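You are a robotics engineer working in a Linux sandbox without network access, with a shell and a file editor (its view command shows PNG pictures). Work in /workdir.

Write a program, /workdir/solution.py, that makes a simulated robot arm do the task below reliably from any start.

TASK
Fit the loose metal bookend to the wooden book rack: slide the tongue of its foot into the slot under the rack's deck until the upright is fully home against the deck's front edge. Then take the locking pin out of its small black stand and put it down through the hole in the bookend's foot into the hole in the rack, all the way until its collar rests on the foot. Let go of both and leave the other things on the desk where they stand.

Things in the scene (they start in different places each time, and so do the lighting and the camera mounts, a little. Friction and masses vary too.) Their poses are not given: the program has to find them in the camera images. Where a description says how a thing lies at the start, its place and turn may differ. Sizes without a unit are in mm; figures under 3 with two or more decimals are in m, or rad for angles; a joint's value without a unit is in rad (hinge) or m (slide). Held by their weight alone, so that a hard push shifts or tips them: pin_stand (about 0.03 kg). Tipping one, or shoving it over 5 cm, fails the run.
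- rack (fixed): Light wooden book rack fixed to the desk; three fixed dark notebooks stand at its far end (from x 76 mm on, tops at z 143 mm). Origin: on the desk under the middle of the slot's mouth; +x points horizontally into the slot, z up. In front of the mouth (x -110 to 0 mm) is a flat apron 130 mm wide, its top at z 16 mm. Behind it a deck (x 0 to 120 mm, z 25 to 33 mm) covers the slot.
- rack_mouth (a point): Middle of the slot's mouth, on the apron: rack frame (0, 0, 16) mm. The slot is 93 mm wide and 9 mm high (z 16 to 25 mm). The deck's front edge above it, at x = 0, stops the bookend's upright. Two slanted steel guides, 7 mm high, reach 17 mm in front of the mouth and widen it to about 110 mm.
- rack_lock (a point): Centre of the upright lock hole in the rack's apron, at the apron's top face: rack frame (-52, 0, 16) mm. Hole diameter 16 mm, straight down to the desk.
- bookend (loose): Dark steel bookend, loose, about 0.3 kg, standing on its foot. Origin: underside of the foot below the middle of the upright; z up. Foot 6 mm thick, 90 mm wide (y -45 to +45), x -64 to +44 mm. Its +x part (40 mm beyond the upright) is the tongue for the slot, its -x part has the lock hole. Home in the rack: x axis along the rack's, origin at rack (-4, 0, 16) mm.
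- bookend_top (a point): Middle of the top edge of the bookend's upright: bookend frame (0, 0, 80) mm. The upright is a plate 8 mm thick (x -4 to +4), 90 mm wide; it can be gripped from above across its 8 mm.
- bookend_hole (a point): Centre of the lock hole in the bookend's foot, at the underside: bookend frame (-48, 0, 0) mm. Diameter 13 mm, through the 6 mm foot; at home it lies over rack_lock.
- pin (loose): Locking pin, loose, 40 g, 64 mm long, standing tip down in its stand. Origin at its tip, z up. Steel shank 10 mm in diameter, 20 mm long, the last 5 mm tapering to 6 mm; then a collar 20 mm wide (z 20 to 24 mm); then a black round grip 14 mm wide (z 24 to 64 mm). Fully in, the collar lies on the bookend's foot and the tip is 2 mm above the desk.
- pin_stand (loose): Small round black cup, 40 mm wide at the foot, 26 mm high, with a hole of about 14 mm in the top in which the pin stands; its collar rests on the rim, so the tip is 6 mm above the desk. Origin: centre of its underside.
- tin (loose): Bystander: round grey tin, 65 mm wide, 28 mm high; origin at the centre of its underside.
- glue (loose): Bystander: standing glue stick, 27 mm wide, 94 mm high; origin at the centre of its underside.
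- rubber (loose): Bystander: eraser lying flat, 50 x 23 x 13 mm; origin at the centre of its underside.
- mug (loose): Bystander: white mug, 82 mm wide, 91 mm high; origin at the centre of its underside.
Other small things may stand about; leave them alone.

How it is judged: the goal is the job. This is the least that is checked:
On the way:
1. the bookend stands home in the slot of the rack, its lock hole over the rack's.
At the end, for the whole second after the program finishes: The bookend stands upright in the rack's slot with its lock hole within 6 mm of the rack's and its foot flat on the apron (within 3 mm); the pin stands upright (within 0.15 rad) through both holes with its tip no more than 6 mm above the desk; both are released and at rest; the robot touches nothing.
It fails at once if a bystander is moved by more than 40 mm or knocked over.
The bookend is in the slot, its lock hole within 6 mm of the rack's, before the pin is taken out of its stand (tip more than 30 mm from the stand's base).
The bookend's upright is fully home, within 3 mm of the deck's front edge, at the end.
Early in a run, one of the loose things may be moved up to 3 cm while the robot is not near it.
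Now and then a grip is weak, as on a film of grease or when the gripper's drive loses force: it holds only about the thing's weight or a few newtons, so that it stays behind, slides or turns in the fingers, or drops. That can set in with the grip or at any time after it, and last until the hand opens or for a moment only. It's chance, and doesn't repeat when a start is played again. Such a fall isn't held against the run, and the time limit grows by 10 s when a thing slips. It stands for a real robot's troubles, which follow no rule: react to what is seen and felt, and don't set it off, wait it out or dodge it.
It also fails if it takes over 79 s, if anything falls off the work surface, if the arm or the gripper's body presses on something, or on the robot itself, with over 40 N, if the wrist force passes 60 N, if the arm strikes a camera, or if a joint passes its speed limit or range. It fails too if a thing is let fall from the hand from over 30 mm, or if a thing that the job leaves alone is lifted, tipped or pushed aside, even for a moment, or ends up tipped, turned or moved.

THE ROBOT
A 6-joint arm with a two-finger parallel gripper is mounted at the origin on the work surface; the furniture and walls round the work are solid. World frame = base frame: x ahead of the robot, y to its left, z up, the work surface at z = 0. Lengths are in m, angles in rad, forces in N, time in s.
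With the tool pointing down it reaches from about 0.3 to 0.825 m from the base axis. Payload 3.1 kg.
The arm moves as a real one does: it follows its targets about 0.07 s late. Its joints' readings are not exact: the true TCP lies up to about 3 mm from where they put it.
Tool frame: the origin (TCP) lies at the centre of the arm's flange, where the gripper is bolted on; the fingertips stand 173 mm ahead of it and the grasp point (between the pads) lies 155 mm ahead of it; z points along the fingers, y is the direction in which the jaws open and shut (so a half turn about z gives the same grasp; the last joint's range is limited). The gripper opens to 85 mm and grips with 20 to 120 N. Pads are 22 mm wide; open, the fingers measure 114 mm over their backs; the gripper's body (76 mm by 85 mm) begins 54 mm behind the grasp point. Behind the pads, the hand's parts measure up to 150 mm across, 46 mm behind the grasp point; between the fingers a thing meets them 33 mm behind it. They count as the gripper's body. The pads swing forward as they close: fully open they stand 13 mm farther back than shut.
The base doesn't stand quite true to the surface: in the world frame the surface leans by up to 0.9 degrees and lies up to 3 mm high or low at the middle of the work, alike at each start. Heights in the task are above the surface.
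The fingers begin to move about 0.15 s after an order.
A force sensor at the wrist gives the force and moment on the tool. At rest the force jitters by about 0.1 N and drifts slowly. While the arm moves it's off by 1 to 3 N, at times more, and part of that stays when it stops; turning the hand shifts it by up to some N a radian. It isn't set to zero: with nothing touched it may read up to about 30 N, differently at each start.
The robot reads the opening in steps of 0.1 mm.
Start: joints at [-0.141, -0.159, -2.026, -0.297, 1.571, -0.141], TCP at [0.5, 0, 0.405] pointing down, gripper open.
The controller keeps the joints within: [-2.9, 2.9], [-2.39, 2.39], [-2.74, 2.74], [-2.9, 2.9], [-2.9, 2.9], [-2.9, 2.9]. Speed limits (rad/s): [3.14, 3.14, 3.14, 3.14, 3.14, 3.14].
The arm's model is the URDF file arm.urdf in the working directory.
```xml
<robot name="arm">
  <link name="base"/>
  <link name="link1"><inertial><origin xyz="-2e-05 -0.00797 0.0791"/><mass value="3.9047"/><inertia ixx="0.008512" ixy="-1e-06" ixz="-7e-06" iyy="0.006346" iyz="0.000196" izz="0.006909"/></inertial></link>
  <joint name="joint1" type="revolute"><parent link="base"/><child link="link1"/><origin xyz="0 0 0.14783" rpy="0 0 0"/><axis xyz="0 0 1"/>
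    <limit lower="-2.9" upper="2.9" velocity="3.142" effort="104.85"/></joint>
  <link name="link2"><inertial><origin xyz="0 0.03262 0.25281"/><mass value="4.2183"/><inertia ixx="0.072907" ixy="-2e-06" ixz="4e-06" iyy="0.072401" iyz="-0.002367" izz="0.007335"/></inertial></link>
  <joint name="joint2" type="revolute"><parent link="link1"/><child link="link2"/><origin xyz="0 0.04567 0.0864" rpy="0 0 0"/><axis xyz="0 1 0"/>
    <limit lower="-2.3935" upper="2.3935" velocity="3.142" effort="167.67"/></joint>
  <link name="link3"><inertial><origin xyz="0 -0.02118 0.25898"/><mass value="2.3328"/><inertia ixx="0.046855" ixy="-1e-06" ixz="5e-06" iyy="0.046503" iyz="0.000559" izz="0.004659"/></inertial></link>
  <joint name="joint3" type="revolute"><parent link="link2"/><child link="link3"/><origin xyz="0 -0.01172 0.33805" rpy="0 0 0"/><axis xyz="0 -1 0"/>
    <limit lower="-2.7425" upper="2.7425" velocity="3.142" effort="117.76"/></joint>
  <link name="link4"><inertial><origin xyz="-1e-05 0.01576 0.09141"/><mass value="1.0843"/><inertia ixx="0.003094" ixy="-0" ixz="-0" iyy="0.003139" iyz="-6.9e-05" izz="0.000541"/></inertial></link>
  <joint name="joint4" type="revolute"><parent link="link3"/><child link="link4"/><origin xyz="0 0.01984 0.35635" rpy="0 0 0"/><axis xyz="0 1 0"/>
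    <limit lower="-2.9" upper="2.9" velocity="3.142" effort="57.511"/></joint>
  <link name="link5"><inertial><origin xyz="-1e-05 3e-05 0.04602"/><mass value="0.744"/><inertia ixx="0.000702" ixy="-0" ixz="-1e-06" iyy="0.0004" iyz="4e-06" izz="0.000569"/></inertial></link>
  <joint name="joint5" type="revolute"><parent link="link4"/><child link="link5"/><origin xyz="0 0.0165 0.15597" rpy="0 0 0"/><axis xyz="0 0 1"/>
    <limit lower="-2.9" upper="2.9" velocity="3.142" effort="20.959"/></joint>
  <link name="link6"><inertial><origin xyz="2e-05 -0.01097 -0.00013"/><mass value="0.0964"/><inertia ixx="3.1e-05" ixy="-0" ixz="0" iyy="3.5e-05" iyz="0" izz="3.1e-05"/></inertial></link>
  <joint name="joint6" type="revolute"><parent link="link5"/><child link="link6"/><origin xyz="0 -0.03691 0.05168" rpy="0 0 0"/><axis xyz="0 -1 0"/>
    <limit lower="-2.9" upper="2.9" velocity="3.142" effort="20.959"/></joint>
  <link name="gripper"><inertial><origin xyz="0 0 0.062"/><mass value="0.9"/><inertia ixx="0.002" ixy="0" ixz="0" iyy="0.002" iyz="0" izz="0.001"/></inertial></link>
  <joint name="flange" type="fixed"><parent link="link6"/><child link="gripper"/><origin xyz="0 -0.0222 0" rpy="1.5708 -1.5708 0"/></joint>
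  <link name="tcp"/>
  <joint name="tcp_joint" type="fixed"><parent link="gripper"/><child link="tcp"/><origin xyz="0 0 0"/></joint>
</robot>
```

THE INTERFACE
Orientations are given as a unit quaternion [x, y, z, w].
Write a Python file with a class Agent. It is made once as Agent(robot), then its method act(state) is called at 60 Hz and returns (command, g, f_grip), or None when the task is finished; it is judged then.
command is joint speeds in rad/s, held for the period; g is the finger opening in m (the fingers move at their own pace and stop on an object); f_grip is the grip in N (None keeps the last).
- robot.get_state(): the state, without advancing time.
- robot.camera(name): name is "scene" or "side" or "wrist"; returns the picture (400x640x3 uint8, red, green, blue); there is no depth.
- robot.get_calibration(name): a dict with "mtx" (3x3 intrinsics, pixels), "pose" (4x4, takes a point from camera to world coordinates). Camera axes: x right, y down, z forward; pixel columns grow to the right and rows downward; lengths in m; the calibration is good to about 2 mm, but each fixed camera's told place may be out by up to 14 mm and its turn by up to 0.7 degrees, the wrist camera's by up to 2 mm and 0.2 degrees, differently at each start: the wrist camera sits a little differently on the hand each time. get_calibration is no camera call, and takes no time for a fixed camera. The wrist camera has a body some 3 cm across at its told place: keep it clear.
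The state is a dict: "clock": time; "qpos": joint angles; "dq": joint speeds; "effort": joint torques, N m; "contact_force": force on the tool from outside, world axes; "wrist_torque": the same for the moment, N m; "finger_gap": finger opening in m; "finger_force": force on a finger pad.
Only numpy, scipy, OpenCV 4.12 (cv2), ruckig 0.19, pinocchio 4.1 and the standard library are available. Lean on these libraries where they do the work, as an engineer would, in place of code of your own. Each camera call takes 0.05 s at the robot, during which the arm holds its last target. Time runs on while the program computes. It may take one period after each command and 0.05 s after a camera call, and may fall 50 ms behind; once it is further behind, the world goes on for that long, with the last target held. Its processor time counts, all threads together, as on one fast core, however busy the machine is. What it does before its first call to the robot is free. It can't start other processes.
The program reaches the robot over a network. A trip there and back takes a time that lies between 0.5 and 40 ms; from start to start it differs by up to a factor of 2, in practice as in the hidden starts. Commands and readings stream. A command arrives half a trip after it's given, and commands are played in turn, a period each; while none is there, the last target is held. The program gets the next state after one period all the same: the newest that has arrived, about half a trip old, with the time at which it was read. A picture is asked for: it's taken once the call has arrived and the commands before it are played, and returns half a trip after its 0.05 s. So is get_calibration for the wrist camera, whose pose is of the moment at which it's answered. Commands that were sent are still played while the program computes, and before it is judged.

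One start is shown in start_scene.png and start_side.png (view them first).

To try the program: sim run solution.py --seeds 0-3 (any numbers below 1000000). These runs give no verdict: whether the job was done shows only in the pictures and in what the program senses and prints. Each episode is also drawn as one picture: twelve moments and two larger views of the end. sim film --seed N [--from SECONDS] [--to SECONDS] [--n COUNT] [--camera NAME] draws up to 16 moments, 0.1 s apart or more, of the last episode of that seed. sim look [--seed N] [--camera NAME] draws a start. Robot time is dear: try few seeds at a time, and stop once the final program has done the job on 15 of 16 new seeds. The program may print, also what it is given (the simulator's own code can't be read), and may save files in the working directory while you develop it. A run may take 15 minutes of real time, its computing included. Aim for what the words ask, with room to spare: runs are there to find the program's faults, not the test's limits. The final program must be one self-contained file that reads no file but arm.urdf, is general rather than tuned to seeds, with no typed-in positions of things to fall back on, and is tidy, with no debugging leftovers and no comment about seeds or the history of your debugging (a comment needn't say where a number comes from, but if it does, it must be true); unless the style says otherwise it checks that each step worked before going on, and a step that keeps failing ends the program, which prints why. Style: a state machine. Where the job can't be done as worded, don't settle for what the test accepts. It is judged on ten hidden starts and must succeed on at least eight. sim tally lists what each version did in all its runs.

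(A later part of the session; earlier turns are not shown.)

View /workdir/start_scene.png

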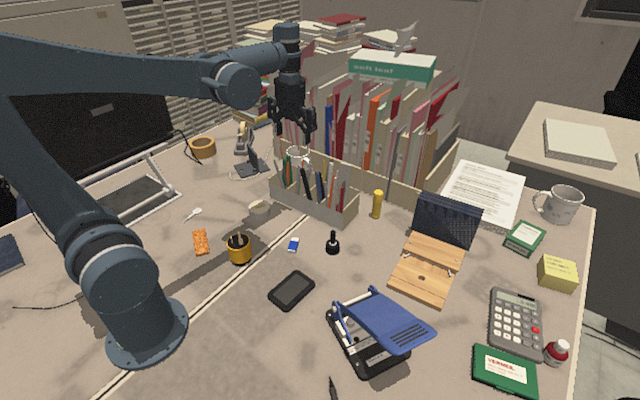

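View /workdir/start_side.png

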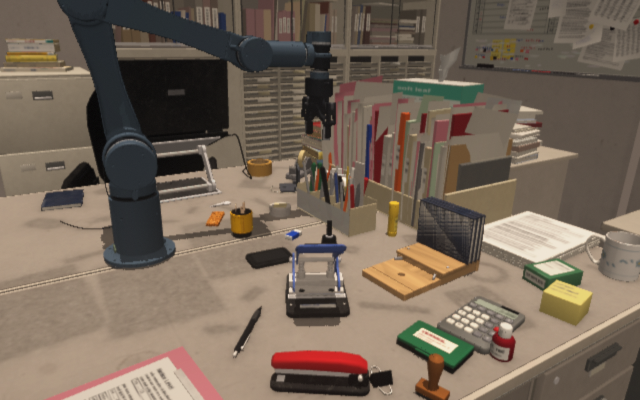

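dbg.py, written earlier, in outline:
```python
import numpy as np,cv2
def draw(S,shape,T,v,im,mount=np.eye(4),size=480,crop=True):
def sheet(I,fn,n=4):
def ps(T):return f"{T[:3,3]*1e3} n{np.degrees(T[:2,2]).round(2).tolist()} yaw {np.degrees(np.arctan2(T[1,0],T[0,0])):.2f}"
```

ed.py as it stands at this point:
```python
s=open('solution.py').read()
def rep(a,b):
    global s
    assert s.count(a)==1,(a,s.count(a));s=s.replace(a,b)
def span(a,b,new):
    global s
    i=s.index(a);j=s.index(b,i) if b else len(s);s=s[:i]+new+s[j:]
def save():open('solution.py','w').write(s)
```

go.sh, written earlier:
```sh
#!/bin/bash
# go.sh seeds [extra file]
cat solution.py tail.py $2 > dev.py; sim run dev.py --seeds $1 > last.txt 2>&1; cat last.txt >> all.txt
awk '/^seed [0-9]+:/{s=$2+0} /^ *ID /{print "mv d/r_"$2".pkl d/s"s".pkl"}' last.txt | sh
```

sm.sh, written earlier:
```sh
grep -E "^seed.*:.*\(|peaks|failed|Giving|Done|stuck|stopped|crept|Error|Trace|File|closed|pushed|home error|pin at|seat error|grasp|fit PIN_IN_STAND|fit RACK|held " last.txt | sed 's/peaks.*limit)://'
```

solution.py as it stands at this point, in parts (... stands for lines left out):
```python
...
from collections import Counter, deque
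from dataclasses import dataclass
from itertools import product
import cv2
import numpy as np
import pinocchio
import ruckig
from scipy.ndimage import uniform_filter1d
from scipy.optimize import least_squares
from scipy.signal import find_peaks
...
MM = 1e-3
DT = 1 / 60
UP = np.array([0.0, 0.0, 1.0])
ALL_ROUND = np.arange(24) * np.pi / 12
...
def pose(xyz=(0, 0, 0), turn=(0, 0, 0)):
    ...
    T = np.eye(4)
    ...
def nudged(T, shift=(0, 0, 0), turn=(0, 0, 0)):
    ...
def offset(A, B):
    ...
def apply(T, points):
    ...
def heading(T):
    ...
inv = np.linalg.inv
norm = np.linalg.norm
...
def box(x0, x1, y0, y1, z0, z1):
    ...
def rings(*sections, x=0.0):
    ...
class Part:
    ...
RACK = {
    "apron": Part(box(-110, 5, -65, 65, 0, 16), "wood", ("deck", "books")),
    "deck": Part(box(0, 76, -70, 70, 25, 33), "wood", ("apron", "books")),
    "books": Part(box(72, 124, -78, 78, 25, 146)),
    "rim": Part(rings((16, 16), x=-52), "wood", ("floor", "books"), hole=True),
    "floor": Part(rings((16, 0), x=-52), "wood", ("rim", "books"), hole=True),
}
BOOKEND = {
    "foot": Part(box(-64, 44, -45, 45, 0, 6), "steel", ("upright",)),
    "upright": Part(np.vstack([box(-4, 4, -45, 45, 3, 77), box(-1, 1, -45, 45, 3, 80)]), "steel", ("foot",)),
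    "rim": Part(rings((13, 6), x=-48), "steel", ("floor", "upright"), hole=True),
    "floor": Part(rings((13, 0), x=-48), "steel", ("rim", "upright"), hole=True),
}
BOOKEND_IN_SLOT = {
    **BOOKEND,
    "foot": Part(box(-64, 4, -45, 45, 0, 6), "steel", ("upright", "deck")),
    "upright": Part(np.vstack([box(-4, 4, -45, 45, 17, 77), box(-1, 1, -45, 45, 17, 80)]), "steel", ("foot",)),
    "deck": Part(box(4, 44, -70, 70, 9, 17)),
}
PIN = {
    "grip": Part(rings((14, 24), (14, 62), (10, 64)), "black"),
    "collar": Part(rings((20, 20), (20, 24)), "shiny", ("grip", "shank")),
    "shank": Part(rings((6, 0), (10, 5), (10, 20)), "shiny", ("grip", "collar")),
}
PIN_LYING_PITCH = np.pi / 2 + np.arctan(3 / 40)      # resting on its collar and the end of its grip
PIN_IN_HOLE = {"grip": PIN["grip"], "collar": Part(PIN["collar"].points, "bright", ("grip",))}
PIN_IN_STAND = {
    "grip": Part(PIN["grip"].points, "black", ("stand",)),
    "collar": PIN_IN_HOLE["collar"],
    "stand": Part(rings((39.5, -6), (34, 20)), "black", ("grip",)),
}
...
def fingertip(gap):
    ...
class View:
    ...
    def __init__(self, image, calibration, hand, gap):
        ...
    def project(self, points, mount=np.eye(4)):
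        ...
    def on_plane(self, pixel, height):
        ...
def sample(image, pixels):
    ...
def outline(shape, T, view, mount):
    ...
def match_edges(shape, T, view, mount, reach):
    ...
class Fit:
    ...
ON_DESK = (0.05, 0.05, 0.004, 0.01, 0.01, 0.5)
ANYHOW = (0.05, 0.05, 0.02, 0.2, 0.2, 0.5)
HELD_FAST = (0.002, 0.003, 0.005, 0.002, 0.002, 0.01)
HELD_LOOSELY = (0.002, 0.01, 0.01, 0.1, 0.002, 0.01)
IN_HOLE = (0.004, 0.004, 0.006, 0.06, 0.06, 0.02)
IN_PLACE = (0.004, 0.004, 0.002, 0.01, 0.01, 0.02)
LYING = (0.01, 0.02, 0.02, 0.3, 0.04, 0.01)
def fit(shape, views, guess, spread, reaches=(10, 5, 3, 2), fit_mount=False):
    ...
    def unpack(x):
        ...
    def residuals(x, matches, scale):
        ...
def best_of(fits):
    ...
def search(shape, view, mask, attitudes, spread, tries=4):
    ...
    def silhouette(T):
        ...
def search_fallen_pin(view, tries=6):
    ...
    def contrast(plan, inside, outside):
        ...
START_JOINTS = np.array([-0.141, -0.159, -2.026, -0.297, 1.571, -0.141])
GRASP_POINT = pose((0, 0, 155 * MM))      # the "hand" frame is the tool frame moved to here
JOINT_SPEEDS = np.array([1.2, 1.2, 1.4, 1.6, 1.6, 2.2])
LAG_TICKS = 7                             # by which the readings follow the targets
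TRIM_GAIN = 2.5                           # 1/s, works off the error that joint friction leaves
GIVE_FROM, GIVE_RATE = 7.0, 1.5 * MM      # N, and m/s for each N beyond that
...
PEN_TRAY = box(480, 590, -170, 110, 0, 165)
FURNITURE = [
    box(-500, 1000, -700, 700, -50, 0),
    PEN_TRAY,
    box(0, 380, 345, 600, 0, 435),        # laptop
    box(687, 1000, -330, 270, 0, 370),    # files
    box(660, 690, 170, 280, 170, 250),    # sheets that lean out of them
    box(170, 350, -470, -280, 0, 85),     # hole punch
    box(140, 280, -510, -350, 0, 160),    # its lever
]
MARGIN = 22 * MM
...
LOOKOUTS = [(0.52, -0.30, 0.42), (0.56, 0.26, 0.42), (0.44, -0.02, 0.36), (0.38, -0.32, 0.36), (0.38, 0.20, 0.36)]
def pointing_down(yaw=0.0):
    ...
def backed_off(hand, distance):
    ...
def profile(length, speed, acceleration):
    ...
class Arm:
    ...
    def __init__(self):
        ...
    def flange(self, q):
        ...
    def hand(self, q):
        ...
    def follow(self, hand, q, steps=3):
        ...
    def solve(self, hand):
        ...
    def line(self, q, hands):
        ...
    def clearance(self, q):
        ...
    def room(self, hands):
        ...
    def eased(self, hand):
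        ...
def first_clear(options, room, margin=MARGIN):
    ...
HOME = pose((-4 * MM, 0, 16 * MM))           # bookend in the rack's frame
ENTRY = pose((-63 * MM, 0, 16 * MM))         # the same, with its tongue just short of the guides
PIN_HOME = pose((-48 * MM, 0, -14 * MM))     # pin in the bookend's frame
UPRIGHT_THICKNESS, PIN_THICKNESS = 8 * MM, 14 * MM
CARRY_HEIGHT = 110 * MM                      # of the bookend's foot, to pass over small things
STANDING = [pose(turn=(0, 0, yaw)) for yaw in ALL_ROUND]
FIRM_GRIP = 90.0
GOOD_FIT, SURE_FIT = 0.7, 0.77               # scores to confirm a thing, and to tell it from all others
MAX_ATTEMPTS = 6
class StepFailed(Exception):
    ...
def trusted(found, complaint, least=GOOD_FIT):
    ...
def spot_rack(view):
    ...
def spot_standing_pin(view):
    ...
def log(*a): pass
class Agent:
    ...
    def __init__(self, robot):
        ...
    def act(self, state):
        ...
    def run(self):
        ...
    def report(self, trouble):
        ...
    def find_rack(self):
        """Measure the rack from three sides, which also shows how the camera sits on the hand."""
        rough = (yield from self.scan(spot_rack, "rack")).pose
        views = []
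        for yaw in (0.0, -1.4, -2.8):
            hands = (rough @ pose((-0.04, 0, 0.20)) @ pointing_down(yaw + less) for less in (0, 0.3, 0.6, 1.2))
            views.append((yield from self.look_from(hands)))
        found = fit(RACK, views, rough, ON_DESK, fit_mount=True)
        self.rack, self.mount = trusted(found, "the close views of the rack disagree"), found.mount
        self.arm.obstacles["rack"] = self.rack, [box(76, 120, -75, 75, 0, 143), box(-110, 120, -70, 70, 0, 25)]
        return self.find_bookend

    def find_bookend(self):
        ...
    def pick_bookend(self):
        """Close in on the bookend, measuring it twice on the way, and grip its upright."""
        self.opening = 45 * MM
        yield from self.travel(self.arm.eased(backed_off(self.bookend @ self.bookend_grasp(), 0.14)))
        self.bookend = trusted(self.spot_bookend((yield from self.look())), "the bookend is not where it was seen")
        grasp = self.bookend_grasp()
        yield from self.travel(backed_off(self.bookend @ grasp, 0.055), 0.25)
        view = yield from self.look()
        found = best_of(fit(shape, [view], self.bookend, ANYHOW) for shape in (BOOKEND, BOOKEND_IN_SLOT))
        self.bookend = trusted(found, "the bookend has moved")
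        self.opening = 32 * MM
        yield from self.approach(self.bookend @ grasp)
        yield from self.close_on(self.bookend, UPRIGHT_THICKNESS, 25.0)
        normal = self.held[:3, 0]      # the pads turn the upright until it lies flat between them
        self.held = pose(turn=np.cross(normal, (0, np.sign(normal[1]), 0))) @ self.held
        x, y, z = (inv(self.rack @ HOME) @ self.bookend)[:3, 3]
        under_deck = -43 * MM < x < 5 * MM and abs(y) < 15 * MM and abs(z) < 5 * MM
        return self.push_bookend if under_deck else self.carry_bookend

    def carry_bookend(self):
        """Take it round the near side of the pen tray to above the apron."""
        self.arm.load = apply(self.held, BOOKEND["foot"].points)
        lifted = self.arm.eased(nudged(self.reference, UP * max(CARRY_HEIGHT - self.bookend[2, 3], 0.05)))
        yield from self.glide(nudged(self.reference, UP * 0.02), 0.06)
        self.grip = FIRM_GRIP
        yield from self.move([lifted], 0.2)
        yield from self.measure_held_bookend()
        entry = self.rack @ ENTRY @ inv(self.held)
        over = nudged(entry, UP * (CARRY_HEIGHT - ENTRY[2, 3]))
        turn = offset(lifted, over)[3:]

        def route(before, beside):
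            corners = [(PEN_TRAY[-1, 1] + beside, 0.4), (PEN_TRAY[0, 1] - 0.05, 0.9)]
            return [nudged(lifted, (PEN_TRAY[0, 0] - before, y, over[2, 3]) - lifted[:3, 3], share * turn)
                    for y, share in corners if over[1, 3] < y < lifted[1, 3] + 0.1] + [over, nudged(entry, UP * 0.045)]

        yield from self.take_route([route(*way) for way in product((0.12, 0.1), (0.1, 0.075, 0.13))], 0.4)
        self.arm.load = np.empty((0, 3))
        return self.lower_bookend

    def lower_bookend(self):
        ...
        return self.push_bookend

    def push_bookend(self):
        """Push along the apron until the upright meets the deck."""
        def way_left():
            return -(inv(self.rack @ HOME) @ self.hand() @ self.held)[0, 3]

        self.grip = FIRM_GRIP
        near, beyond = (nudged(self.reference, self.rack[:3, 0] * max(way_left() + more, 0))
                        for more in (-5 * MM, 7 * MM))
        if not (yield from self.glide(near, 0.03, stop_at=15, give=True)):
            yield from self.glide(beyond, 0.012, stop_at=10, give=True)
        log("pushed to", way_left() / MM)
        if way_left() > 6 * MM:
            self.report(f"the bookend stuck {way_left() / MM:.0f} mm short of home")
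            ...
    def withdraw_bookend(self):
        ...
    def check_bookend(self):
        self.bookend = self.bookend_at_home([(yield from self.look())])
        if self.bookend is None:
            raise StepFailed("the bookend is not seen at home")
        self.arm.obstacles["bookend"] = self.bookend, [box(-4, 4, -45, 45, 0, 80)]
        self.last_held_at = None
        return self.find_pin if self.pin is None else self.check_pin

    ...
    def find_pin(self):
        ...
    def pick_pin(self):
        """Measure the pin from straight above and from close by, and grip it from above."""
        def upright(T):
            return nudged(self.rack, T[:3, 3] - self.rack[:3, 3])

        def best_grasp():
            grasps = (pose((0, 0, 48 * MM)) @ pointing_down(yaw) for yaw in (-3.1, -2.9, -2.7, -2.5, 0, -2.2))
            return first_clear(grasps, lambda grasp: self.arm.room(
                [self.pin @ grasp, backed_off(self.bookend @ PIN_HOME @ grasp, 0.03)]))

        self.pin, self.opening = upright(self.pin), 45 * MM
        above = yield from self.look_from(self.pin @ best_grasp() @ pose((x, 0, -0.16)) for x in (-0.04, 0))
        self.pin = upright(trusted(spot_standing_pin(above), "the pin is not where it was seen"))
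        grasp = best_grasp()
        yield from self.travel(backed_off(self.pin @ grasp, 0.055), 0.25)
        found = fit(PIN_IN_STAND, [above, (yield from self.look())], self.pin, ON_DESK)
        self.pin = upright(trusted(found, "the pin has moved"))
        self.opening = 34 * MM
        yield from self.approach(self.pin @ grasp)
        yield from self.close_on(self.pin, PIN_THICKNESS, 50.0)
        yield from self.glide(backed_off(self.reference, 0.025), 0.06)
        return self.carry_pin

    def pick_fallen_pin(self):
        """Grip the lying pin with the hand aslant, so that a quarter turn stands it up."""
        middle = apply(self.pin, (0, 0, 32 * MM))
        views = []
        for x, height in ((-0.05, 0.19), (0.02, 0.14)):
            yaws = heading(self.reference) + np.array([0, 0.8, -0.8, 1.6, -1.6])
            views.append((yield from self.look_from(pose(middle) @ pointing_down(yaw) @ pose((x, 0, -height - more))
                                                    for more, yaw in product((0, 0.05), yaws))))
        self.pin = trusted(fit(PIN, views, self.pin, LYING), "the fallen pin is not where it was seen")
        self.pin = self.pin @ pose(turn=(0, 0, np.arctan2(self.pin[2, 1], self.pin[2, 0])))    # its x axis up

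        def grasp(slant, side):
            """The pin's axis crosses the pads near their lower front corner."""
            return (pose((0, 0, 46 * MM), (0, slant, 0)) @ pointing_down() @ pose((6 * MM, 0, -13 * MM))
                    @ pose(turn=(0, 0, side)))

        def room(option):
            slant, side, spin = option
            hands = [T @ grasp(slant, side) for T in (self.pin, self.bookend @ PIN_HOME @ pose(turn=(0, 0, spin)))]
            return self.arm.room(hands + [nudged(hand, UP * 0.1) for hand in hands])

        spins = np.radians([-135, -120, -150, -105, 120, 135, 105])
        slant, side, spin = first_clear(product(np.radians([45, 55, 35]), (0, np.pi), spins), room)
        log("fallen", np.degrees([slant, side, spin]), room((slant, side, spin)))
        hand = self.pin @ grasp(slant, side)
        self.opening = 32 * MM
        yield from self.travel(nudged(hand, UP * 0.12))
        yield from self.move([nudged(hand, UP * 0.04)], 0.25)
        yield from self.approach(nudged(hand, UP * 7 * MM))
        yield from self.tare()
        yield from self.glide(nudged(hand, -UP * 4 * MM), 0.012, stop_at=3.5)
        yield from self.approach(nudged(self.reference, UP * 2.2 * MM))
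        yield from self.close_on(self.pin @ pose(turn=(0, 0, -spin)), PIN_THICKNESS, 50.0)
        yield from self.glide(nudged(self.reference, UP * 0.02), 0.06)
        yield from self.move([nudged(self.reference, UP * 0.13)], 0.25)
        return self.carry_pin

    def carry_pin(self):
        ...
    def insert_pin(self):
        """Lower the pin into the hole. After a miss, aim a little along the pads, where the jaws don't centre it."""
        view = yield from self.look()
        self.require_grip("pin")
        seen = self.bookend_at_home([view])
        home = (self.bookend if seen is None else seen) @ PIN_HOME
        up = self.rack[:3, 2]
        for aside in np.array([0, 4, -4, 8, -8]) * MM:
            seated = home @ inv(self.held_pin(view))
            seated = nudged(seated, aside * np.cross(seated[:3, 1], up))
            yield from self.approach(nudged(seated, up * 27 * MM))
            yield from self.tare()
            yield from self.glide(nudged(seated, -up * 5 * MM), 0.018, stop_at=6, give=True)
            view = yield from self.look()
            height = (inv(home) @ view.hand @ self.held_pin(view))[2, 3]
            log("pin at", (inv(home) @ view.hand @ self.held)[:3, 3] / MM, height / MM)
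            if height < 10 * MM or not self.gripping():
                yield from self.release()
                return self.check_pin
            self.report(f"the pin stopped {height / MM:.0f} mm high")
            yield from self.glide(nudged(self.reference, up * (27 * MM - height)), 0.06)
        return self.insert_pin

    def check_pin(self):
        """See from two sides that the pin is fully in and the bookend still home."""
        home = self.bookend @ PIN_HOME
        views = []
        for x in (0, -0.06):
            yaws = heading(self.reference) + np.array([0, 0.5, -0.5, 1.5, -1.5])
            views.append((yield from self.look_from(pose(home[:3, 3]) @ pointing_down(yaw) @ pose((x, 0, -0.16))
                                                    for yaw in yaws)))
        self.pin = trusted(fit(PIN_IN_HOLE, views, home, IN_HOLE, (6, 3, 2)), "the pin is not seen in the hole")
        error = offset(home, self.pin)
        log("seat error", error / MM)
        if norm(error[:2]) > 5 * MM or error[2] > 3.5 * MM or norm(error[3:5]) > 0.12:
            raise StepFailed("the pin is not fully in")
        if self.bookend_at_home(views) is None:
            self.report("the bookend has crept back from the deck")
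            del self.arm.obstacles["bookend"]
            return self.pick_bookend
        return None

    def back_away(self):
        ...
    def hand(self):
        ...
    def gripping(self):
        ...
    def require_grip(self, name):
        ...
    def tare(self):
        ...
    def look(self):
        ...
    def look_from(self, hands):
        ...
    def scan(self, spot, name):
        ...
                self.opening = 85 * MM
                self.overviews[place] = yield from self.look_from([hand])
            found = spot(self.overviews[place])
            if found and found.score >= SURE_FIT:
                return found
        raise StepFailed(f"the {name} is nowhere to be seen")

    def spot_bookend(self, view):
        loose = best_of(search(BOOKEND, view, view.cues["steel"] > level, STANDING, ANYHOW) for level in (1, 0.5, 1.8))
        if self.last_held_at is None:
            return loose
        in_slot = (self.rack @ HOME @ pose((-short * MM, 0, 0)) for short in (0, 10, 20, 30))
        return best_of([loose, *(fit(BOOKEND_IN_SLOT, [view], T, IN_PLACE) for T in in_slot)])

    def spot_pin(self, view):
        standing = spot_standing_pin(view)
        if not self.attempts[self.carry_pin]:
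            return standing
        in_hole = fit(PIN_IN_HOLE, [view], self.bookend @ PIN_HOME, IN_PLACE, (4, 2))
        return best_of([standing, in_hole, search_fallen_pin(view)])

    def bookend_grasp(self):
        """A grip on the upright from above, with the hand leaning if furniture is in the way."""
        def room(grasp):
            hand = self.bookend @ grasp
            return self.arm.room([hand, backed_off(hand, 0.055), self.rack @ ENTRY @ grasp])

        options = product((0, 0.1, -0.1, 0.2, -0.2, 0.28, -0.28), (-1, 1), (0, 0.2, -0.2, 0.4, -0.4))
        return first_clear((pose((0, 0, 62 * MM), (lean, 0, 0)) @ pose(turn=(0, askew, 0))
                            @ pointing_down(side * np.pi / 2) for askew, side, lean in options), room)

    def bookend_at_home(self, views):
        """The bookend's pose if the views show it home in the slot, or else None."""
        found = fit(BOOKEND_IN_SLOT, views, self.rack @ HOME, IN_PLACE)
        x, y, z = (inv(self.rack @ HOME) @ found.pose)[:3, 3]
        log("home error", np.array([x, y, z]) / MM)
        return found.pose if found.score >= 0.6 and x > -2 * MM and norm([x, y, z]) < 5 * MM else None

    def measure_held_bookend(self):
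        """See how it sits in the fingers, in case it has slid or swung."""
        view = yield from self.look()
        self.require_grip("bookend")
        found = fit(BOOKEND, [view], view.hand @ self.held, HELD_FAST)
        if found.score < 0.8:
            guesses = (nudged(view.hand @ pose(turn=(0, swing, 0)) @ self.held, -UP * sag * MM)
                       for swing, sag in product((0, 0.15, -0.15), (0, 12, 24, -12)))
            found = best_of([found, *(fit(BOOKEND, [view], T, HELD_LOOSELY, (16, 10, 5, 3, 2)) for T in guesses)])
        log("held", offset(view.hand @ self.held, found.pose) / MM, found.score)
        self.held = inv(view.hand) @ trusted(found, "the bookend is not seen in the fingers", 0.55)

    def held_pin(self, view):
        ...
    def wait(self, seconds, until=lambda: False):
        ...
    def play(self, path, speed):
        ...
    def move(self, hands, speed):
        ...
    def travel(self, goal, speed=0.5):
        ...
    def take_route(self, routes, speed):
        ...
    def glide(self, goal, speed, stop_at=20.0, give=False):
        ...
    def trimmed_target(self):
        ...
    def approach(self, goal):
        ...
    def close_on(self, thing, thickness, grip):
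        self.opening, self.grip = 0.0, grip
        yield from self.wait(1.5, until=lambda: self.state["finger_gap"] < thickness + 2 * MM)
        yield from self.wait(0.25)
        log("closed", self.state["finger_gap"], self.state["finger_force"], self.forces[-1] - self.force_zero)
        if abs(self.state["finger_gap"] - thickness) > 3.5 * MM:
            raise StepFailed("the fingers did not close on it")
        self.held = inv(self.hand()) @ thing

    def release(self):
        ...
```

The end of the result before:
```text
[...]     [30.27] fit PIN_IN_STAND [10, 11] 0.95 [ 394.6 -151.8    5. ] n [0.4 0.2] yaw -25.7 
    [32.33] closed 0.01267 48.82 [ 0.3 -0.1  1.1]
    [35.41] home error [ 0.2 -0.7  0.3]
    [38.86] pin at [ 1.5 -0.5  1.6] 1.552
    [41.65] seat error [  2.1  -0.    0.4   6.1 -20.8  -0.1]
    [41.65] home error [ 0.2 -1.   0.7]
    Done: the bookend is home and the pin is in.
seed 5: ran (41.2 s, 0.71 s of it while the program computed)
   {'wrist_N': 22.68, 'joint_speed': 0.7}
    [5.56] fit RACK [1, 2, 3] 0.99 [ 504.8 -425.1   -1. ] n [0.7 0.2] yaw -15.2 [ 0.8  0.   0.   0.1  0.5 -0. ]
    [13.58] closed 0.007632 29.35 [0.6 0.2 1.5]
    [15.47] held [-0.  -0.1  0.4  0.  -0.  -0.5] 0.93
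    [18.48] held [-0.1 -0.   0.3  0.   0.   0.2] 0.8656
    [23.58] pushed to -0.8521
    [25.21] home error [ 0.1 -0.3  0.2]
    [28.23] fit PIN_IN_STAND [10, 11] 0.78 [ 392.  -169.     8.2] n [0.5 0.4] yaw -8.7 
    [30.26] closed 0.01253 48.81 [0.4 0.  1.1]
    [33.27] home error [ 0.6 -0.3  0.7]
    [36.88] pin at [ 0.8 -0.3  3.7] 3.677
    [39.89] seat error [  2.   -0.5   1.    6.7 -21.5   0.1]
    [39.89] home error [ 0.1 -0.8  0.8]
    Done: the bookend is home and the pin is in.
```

```bash
cd /workdir; cat > t10.py <<'E'
from dbg import *;import solution as S;from solution import *
np.set_printoptions(precision=2)
D=[]
for s in (2,3,4,5,7):
    R=load(s);W=[View(*v) for v in R['views']]
    for nm,sh,ids,T,sc,mo in R['fits']:
        if sc>.75 and (nm=='RACK' or nm=='BOOKEND' and sc>.95):
            sh={k:Part(**p) for k,p in sh.items()}
            for i in ids:
                f=fit(sh,[W[i]],T,ANYHOW);m=match_edges(sh,f.pose,W[i],np.eye(4),2);m=m[np.abs(m[:,7])<1.5];D.append((W[i],f.pose,m))
    nm,sh,ids,T,sc,mo=[f for f in R['fits'] if f[0]=='PIN_IN_STAND' and len(f[2])==2][0]
    print(s,sc,ps(T))
    for i in ids:
        f=fit(PIN_IN_STAND,[W[i]],T,(.05,.05,1e-5,1e-5,1e-5,1e-5));g=fit(PIN_IN_STAND,[W[i]],T,(.05,.05,.02,.1,.1,1e-5));print('   ',f.score,W[i].hand[:3,:3].T@offset(T,f.pose)[:3]*1e3,g.score,ps(g.pose))
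def cost(k,fs):
    c=0
    for v,T,m in D[::2]:
        def r(x):
            p=apply(inv(v.camera)@T@pose(x[:3],x[3:6]),m[:,:3]);p=p[:,:2]/p[:,2:];p=p*(1+k*(p**2).sum(1,keepdims=True))*v.mtx[0,0]*fs+v.mtx[:2,2]
            return ((p-m[:,3:5])*m[:,5:7]).sum(1)+x[6]
        c+=np.mean(least_squares(r,np.zeros(7),method='lm').fun**2)
    return (c/len(D[::2]))**.5
for k in (-.08,-.04,-.02,0,.02,.04):print(k,[round(cost(k,fs),4) for fs in (.97,1,1.03)])
E
OMP_NUM_THREADS=1 python t10.py; python dbg.py v 5 10 11 14 15
```

View /workdir/z.png

```text
2 0.853049680275455 [ 508.09 -255.14    3.7 ] n[0.91, 0.42] yaw -20.70
    1.0 [-0.14  1.43 -0.01] 1.0 [ 507.72 -256.37    7.28] n[1.92, 0.93] yaw -20.72
    0.9552238805970149 [ 0.01 -0.13  0.  ] 0.9848484848484849 [ 508.41 -255.12    4.98] n[1.77, 0.58] yaw -20.71
3 0.9636939571150098 [ 445.27 -326.96    7.33] n[0.44, 0.54] yaw 4.81
    0.9880952380952381 [ 0.1  -0.59 -0.  ] 0.96875 [ 445.03 -327.61    8.57] n[0.61, 0.61] yaw 4.81
    0.9848484848484849 [-0.02  0.19  0.  ] 1.0 [ 445.21 -326.77    8.41] n[-0.24, 0.28] yaw 4.82
4 0.9534676185619582 [ 394.59 -151.84    4.98] n[0.37, 0.23] yaw -25.67
    1.0 [ 0.51 -0.06  0.  ] 1.0 [ 394.1  -151.84    5.44] n[-0.31, 0.38] yaw -25.67
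    0.9925373134328358 [-0.37 -0.04 -0.  ] 0.9698100407055631 [ 395.28 -151.95    4.04] n[0.07, 0.6] yaw -25.67
5 0.7800517525288168 [ 392.05 -169.04    8.19] n[0.48, 0.36] yaw -8.74
    1.0 [ 0.11 -0.22 -0.  ] 1.0 [ 392.04 -169.16    6.94] n[0.4, 0.11] yaw -8.74
    0.8171355498721227 [-1.18  0.64 -0.01] 1.0 [ 394.02 -168.19    4.96] n[-0.08, 0.29] yaw -8.73
7 0.8424741760944416 [ 470.58 -255.16    5.77] n[0.33, 0.45] yaw -10.28
    1.0 [ 0.84 -1.2   0.  ] 1.0 [ 469.38 -256.14    7.22] n[-0.49, 0.59] yaw -10.28
    1.0 [-0.04  0.12 -0.  ] 0.9772727272727273 [ 470.51 -255.05    7.  ] n[-0.4, 0.35] yaw -10.28
-0.08 [np.float64(0.3818), np.float64(0.3434), np.float64(0.3337)]
-0.04 [np.float64(0.361), np.float64(0.316), np.float64(0.3017)]
-0.02 [np.float64(0.3615), np.float64(0.3132), np.float64(0.2956)]
0 [np.float64(0.3688), np.float64(0.3175), np.float64(0.2964)]
0.02 [np.float64(0.3822), np.float64(0.3282), np.float64(0.3035)]
0.04 [np.float64(0.4007), np.float64(0.3446), np.float64(0.3163)]
```

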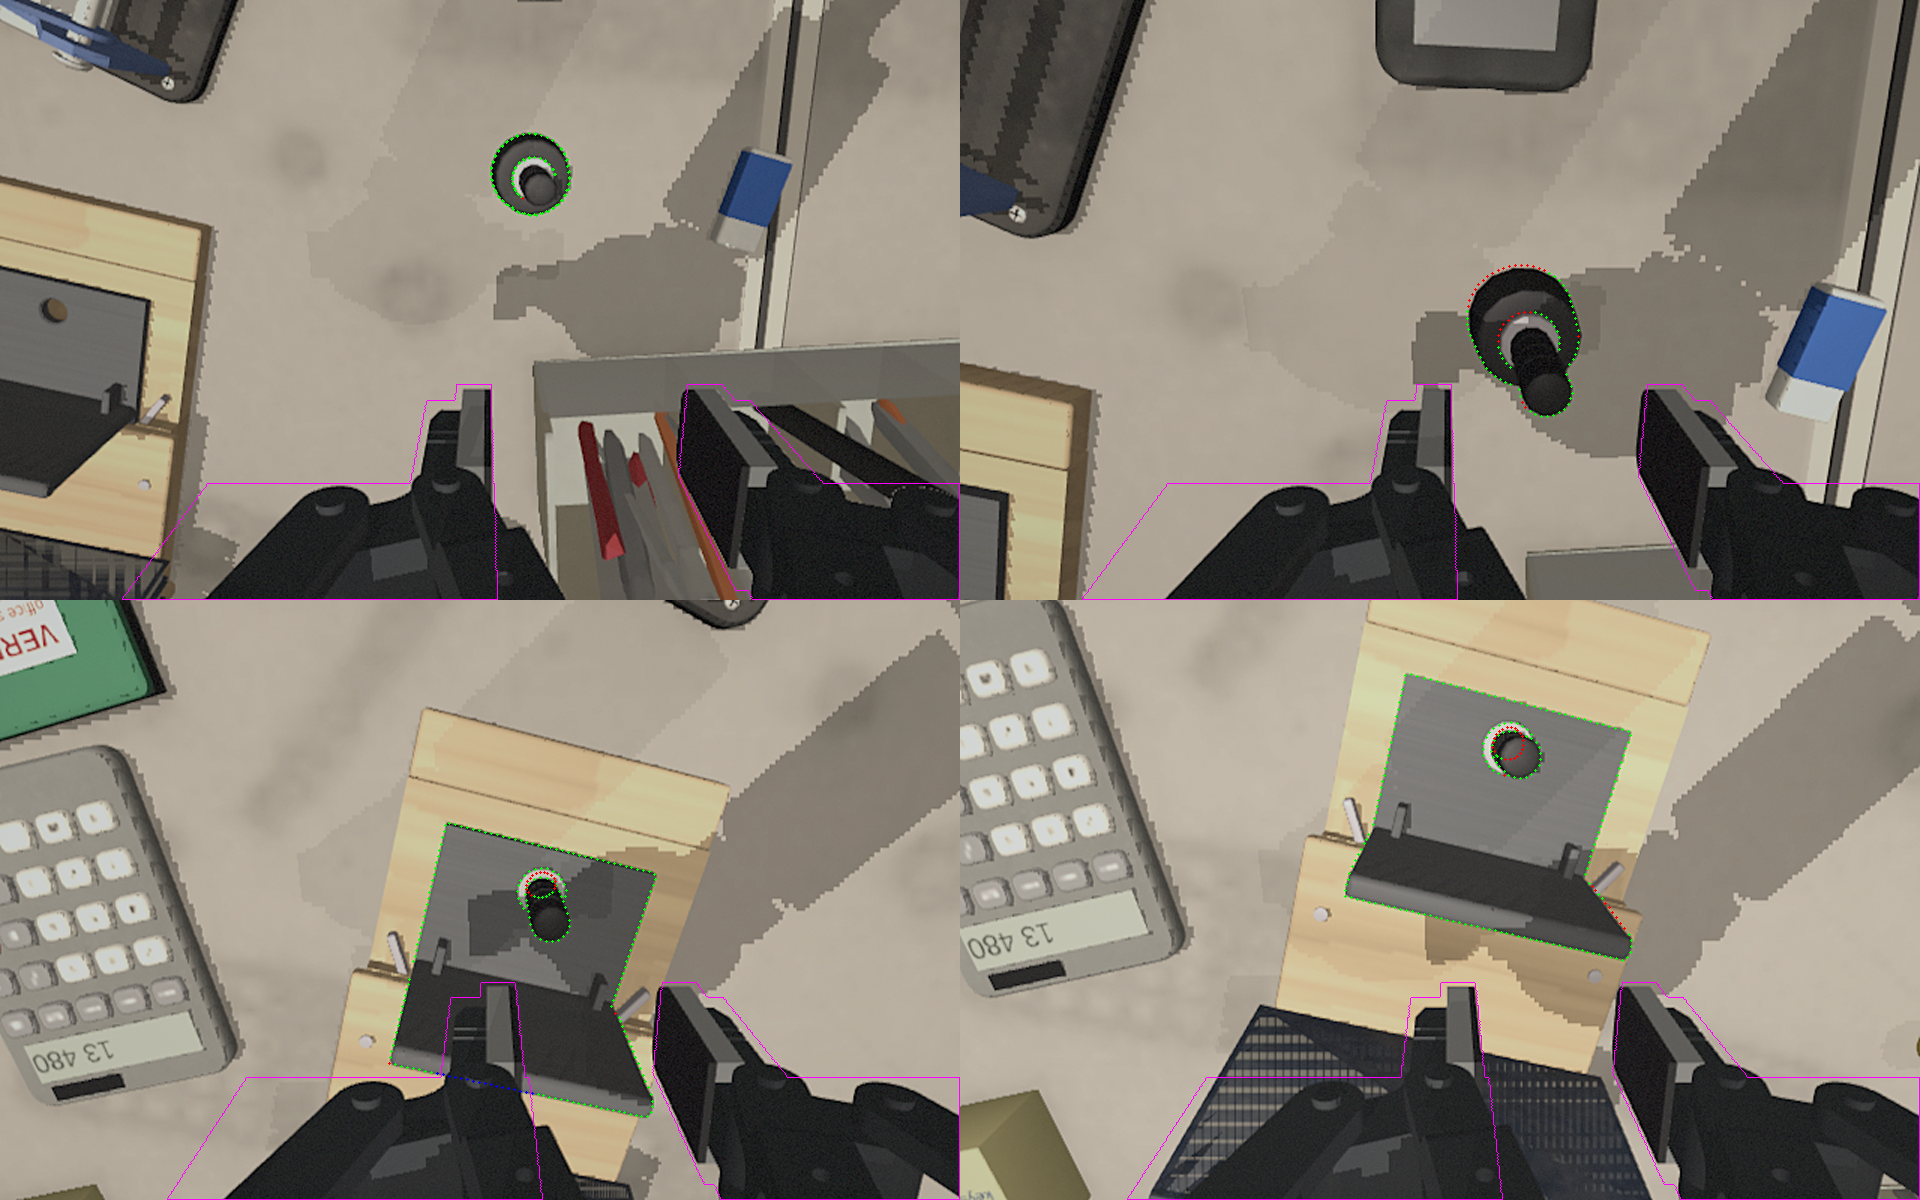

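```bash
cd /workdir; python - <<'E'
from ed import *
rep('''"the bookend has moved")
''','''"the bookend has moved")
        if self.last_held_at is None and self.pin is None:
            self.level_rack()
''')
rep('''    def bookend_grasp(self):''','''    def level_rack(self):
        """Tilt the rack's frame to pass under the untouched bookend, which makes its xy plane the desk's."""
        way, up = (self.bookend - self.rack)[:3, 3], self.rack[:3, 2]
        self.rack = nudged(self.rack, turn=np.cross(way, up) * (way @ up) / (way @ way))

    def bookend_grasp(self):''')
rep("return nudged(self.rack, T[:3, 3] - self.rack[:3, 3])","return self.rack @ pose((*(inv(self.rack) @ T)[:2, 3], 6 * MM))")
rep("[above, (yield from self.look())], self.pin, ON_DESK)","[(yield from self.look())], self.pin, ON_KNOWN_PLANE)")
rep("ANYHOW = ","ON_KNOWN_PLANE = (0.02, 0.02, 0.0002, 0.002, 0.002, 0.01)\nANYHOW = ")
rep("UPRIGHT_THICKNESS, 25.0)","UPRIGHT_THICKNESS + 30 * MM * abs(grasp[0, 2]), 25.0)")
rep('''        yield from self.glide(nudged(self.reference, UP * 0.02), 0.06)
        self.grip = FIRM_GRIP
''','''        self.grip = FIRM_GRIP
        yield from self.glide(nudged(self.reference, UP * 0.025), 0.06)
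''')
rep('''if abs(self.state["finger_gap"] - thickness) > 3.5 * MM:''','''if not 4 * MM < self.state["finger_gap"] < thickness + 3.5 * MM:''')
span("        views = []\n        for x, height in","        self.pin = self.pin @ pose(turn",'''        yaws = heading(self.reference) + np.array([0, 0.8, -0.8, 1.6, -1.6])
        view = yield from self.look_from(pose(middle) @ pointing_down(yaw) @ pose((-0.04, 0.02, -height))
                                         for height, yaw in product((0.14, 0.2), yaws))
        found = best_of([fit(PIN, [view], self.pin, LYING), search_fallen_pin(view, 3)])
        self.pin = trusted(found, "the fallen pin is not where it was seen")
''')
rep('''        yield from self.glide(nudged(hand, -UP * 4 * MM), 0.012, stop_at=3.5)
        yield from self.approach(nudged(self.reference, UP * 2.2 * MM))
''','''        if not (yield from self.glide(nudged(hand, -UP * 10 * MM), 0.012, stop_at=3.5)):
            self.reference = nudged(hand, -UP * 2.2 * MM)
        yield from self.approach(nudged(self.reference, UP * 2.2 * MM))
        self.pin = nudged(self.pin, offset(hand, self.reference)[:3])
'''.replace('''        if not (yield from self.glide(nudged(hand, -UP * 10 * MM), 0.012, stop_at=3.5)):
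            self.reference = nudged(hand, -UP * 2.2 * MM)
        yield from self.approach(nudged(self.reference, UP * 2.2 * MM))
''','''        touched = yield from self.glide(nudged(hand, -UP * 8 * MM), 0.012, stop_at=3.5)
        yield from self.approach(nudged(self.reference, UP * 2.2 * MM) if touched else hand)
'''))
span("        views = []\n        for x in (0, -0.06)","        self.pin = trusted(fit(PIN_IN_HOLE",'''        views, still_home = [], False
        for x in (0, -0.06):
            yaws = heading(self.reference) + np.array([0, 0.5, -0.5, 1.5, -1.5])
            view = yield from self.look_from(pose(home[:3, 3]) @ pointing_down(yaw) @ pose((x, 0, -0.16))
                                             for yaw in yaws)
            seen = self.bookend_at_home(view)
            if seen is not None:
                still_home = True
                view.camera = nudged(view.camera, (self.bookend - seen)[:3, 3])    # takes out the joints' play
            views.append(view)
''')
rep("if self.bookend_at_home(views) is None:","if not still_home:")
rep("self.bookend_at_home([(yield from self.look())])","self.bookend_at_home((yield from self.look()))")
rep("self.bookend_at_home([view])","self.bookend_at_home(view)")
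rep('''(self, views):
        """The bookend's pose if the views show it''','''(self, view):
        """The bookend's pose if the view shows it''')
rep("BOOKEND_IN_SLOT, views,","BOOKEND_IN_SLOT, [view],")
rep("if found.score < 0.8:","if found.score < 0.75:")
save()
E
./go.sh 1; sh sm.sh; ./go.sh 8-13; sh sm.sh
```

```text
seed 1: ran (41.47 s, 1.02 s of it while the program computed)
   {'wrist_N': 30.31, 'joint_speed': 0.7}
    [5.54] fit RACK [1, 2, 3] 0.99 [ 546.8 -427.4   -0.1] n [0.8 0.4] yaw 9.7 [ 2.4 -1.6 -0.4  1.5  2.  -0. ]
    [8.23] grasp [0.28, -0.37, -0.89] -0.9211
    [10.02] grasp [0.28, -0.37, -0.89] -0.9211
    [13.62] closed 0.01483 22.42 [-1.   0.4  6.4]
    [15.62] held [-2.3  1.3  2.   0.5  0.1 -1.6] 0.8475
    [18.69] held [ 0.  -0.   0.   0.1  0.   0.1] 0.8475
    [23.79] pushed to -0.1818
    [25.40] home error [-0.4 -1.5  0.4]
    [28.17] fit PIN_IN_STAND [11] 0.99 [ 412.5 -143.2    6. ] n [0.8 0.4] yaw 9.7 
    [30.22] closed 0.01267 48.84 [-0.  -0.2  1.3]
    [33.44] home error [ 0.5 -0.3  0.8]
    [37.22] pin at [ 0.6 -1.1  0.6] 0.6479
    [39.16] home error [ 0.2 -0.6  1.3]
    [40.17] home error [ 0.1 -0.6  0.6]
    [40.17] seat error [  0.8  -0.1  -0.4  15.  -17.    0. ]
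    Done: the bookend is home and the pin is in.
seed 8: ran (42.7 s, 0.78 s of it while the program computed)
   {'wrist_N': 32.17, 'joint_speed': 0.7}
    [5.48] fit RACK [1, 2, 3] 0.99 [ 523.2 -396.3    0.1] n [0.9 0.3] yaw 3.5 [ 1.6 -1.3 -0.4  1.4  1.1 -0.1]
    [8.14] grasp [0.28, 0.37, -0.89] -0.9211
    [10.03] grasp [0.2, -0.38, -0.9] -0.9211
    [15.39] closed 0.01224 23.57 [-0.9  0.2  8.5]
    [17.37] held [-0.8  1.5  3.3  0.8 -0.2 -5. ] 0.8049
    [20.48] held [ 0.3 -0.  -0.2 -0.1  0.1  0.1] 0.8144
    [25.64] pushed to -0.7748
    [27.26] home error [-0.5 -1.2  0.3]
    [29.91] fit PIN_IN_STAND [11] 0.93 [ 459.6 -240.1    6. ] n [0.9 0.4] yaw 3.6 
    [31.96] closed 0.01267 48.92 [ 0.1 -0.1  0.9]
    [34.67] home error [0.8 0.4 0.5]
    [38.46] pin at [ 0.9 -1.2  0.3] 0.3361
    [40.42] home error [0.2 0.2 0.3]
    [41.40] home error [0.3 0.1 0.2]
    [41.40] seat error [  1.5  -0.    0.5  20.1 -19.4  -0.4]
    Done: the bookend is home and the pin is in.
seed 9: ran (40.33 s, 0.74 s of it while the program computed)
   {'wrist_N': 14.6, 'joint_speed': 0.7}
    [5.53] fit RACK [1, 2, 3] 0.99 [ 484.1 -431.7    0.6] n [0.8 0.4] yaw 3.2 [ 0.5 -0.6 -0.2  0.7  0.3 -0.1]
    [8.24] grasp [-0.0, 0.2, -0.98] -0.9801
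    [9.65] grasp [-0.0, 0.2, -0.98] -0.9801
    [13.17] closed 0.007632 28.71 [-0.3  0.   0.6]
    [15.09] held [ 0.5 -0.2  0.4  0.5  0.2  0.6] 0.8862
    [18.30] held [-0.1 -0.1  0.4  0.5 -0.1 -1.9] 0.8943
    [23.08] pushed to -0.9448
    [24.68] home error [-0.2 -0.6  0.6]
    [27.55] fit PIN_IN_STAND [11] 0.95 [ 436.5 -294.3    6.1] n [0.8 0.5] yaw 3.2 
    [29.90] closed 0.01267 48.9 [-0.   0.4  1.1]
    [32.56] home error [ 1.  -0.8  1. ]
    [36.08] pin at [ 0.4 -1.5 -0.5] -0.5129
    [38.02] home error [ 0.5 -0.6  0.6]
    [39.02] home error [ 0.2 -1.3  1. ]
    [39.02] seat error [  0.3  -0.7  -1.5  12.1 -13.2  -0.3]
    Done: the bookend is home and the pin is in.
seed 10: ran (47.97 s, 1.18 s of it while the program computed)
   {'wrist_N': 13.97, 'joint_speed': 0.7}
    [5.54] fit RACK [1, 2, 3] 0.99 [ 561.  -400.1   -1.9] n [0.7 0.2] yaw -20.1 [ 2.4 -1.9 -0.7  1.5  1.9 -0.1]
    [8.20] grasp [-0.0, -0.39, -0.92] -0.9211
    [9.88] grasp [-0.0, -0.39, -0.92] -0.9211
    [13.05] closed 0.007632 28.17 [-0.3 -0.2  0. ]
    [14.98] held [-0.   0.3  0.8 -0.2 -0.   1.3] 0.8569
    [17.69] held [-0.1  0.1 -0.3 -0.4  0.1 -0.5] 0.8569
    [22.79] pushed to -0.8997
    [24.41] home error [ 0.3 -2.1  1.2]
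    [26.97] fit PIN_IN_STAND [11] 0.99 [ 442.9 -266.     4.6] n [0.7 0.4] yaw -20.1 
    [29.17] closed 0.01267 48.92 [ 0.2 -0.1  1. ]
    30.6 s: carry_pin failed: the pin slipped out of the fingers
    [35.26] fit PIN_IN_STAND [14] 0.93 [ 442.2 -266.2    4.6] n [0.6 0.4] yaw -20.1 
    [37.31] closed 0.01267 48.92 [0.2 0.1 1. ]
    [39.96] home error [0.4 0.1 0.8]
    [43.81] pin at [ 1.1 -1.  -0.1] -0.1289
    [45.76] home error [ 0.2 -0.2  1. ]
    [46.66] home error [-0.1 -0.8  0.5]
    [46.66] seat error [  1.   -0.7   0.6   8.  -23.9  -0.1]
    Done: the bookend is home and the pin is in.
seed 11: ran (41.43 s, 0.72 s of it while the program computed)
   {'wrist_N': 18.55, 'joint_speed': 0.7}
    [5.53] fit RACK [1, 2, 3] 0.99 [ 555.5 -446.2   -0.9] n [0.7 0.2] yaw -24.7 [ 0.3 -2.2 -0.8  1.9  0.1 -0.2]
    [13.43] closed 0.007632 28.81 [ 0.5  0.2 -0.8]
    [15.40] held [ 0.7 -0.   0.7 -0.   0.  -0. ] 0.8748
    [18.23] held [-0.1  0.  -0.1  0.   0.   0.9] 0.8889
    [23.11] pushed to -1.266
    [24.72] home error [ 0.2 -0.6  0.3]
    [27.72] fit PIN_IN_STAND [11] 0.98 [429.9 -99.6   3.6] n [0.6 0.5] yaw -24.7 
    [29.77] closed 0.01267 48.78 [-0.1  0.1  1.4]
    [33.36] home error [ 0.6 -0.1  0.4]
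    [37.07] pin at [ 1.5 -0.9  5.7] 1.708
    [39.06] home error [ 0.4 -0.9  0.3]
    [40.13] home error [ 0.4 -1.1  0.7]
    [40.13] seat error [  0.9  -0.2  -0.1  10.2 -17.7  -0.2]
    Done: the bookend is home and the pin is in.
seed 12: ran (40.66 s, 0.93 s of it while the program computed)
   {'wrist_N': 21.88, 'joint_speed': 0.7}
    [5.55] fit RACK [1, 2, 3] 0.99 [ 528.4 -329.     0.1] n [0.7 0.2] yaw -19.1 [ 1.5 -0.6 -0.3  0.7  1.1 -0. ]
    [8.07] grasp [-0.0, 0.2, -0.98] -0.9801
    [9.96] grasp [-0.0, 0.2, -0.98] -0.9801
    [13.48] closed 0.007632 30.16 [-0.2  0.4  0.1]
    [15.45] held [ 0.6 -0.2  0.5  0.4 -0.2 -1.8] 0.9426
    [18.32] held [-0.1 -0.   0.1  0.2 -0.1  0. ] 0.9344
    [23.09] pushed to -0.6578
    [24.71] home error [-0.3 -0.2  0.2]
    [27.52] fit PIN_IN_STAND [11] 0.98 [ 425.4 -108.9    5.4] n [0.7 0.5] yaw -19.1 
    [29.57] closed 0.01267 48.71 [-0.3  0.1  0.3]
    [32.80] home error [-0.2 -0.1  0.6]
    [36.47] pin at [ 1.3 -1.   6.4] 1.416
    [38.43] home error [-0.1 -0.4  0.7]
    [39.30] home error [-0.1 -0.7  1. ]
    [39.30] seat error [  0.5  -0.2   0.5  11.  -22.9   0.3]
    Done: the bookend is home and the pin is in.
seed 13: ran (41.13 s, 0.74 s of it while the program computed)
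   {'wrist_N': 21.03, 'joint_speed': 0.7}
    [5.55] fit RACK [1, 2, 3] 0.99 [ 585.5 -393.9   -0.3] n [0.7 0.3] yaw -16.0 [ 0.2 -0.7 -0.3  0.7 -0.2 -0.1]
    [13.57] closed 0.007632 29.77 [-0.1  0.1  0. ]
    [15.50] held [ 0.4 -0.2  0.4  0.1 -0.  -0.5] 0.8748
    [18.57] held [-0.1  0.1  0.   0.   0.  -0.5] 0.8656
    [23.69] pushed to -1.13
    [25.31] home error [ 0.  -0.6  0.3]
    [28.21] fit PIN_IN_STAND [11] 0.96 [ 416.  -195.1    6.1] n [0.7 0.4] yaw -16.0 
    [30.41] closed 0.01267 48.74 [ 0.  -0.3 -0.2]
    [33.34] home error [ 0.6 -1.   1. ]
    [36.97] pin at [-0.  -0.5 -4.4] 1.648
    [38.93] home error [ 0.4 -1.4  0.9]
    [39.83] home error [-0.  -1.8  0.7]
    [39.83] seat error [  0.7   0.8  -0.5   8.5 -13.7   0.1]
    Done: the bookend is home and the pin is in.
```

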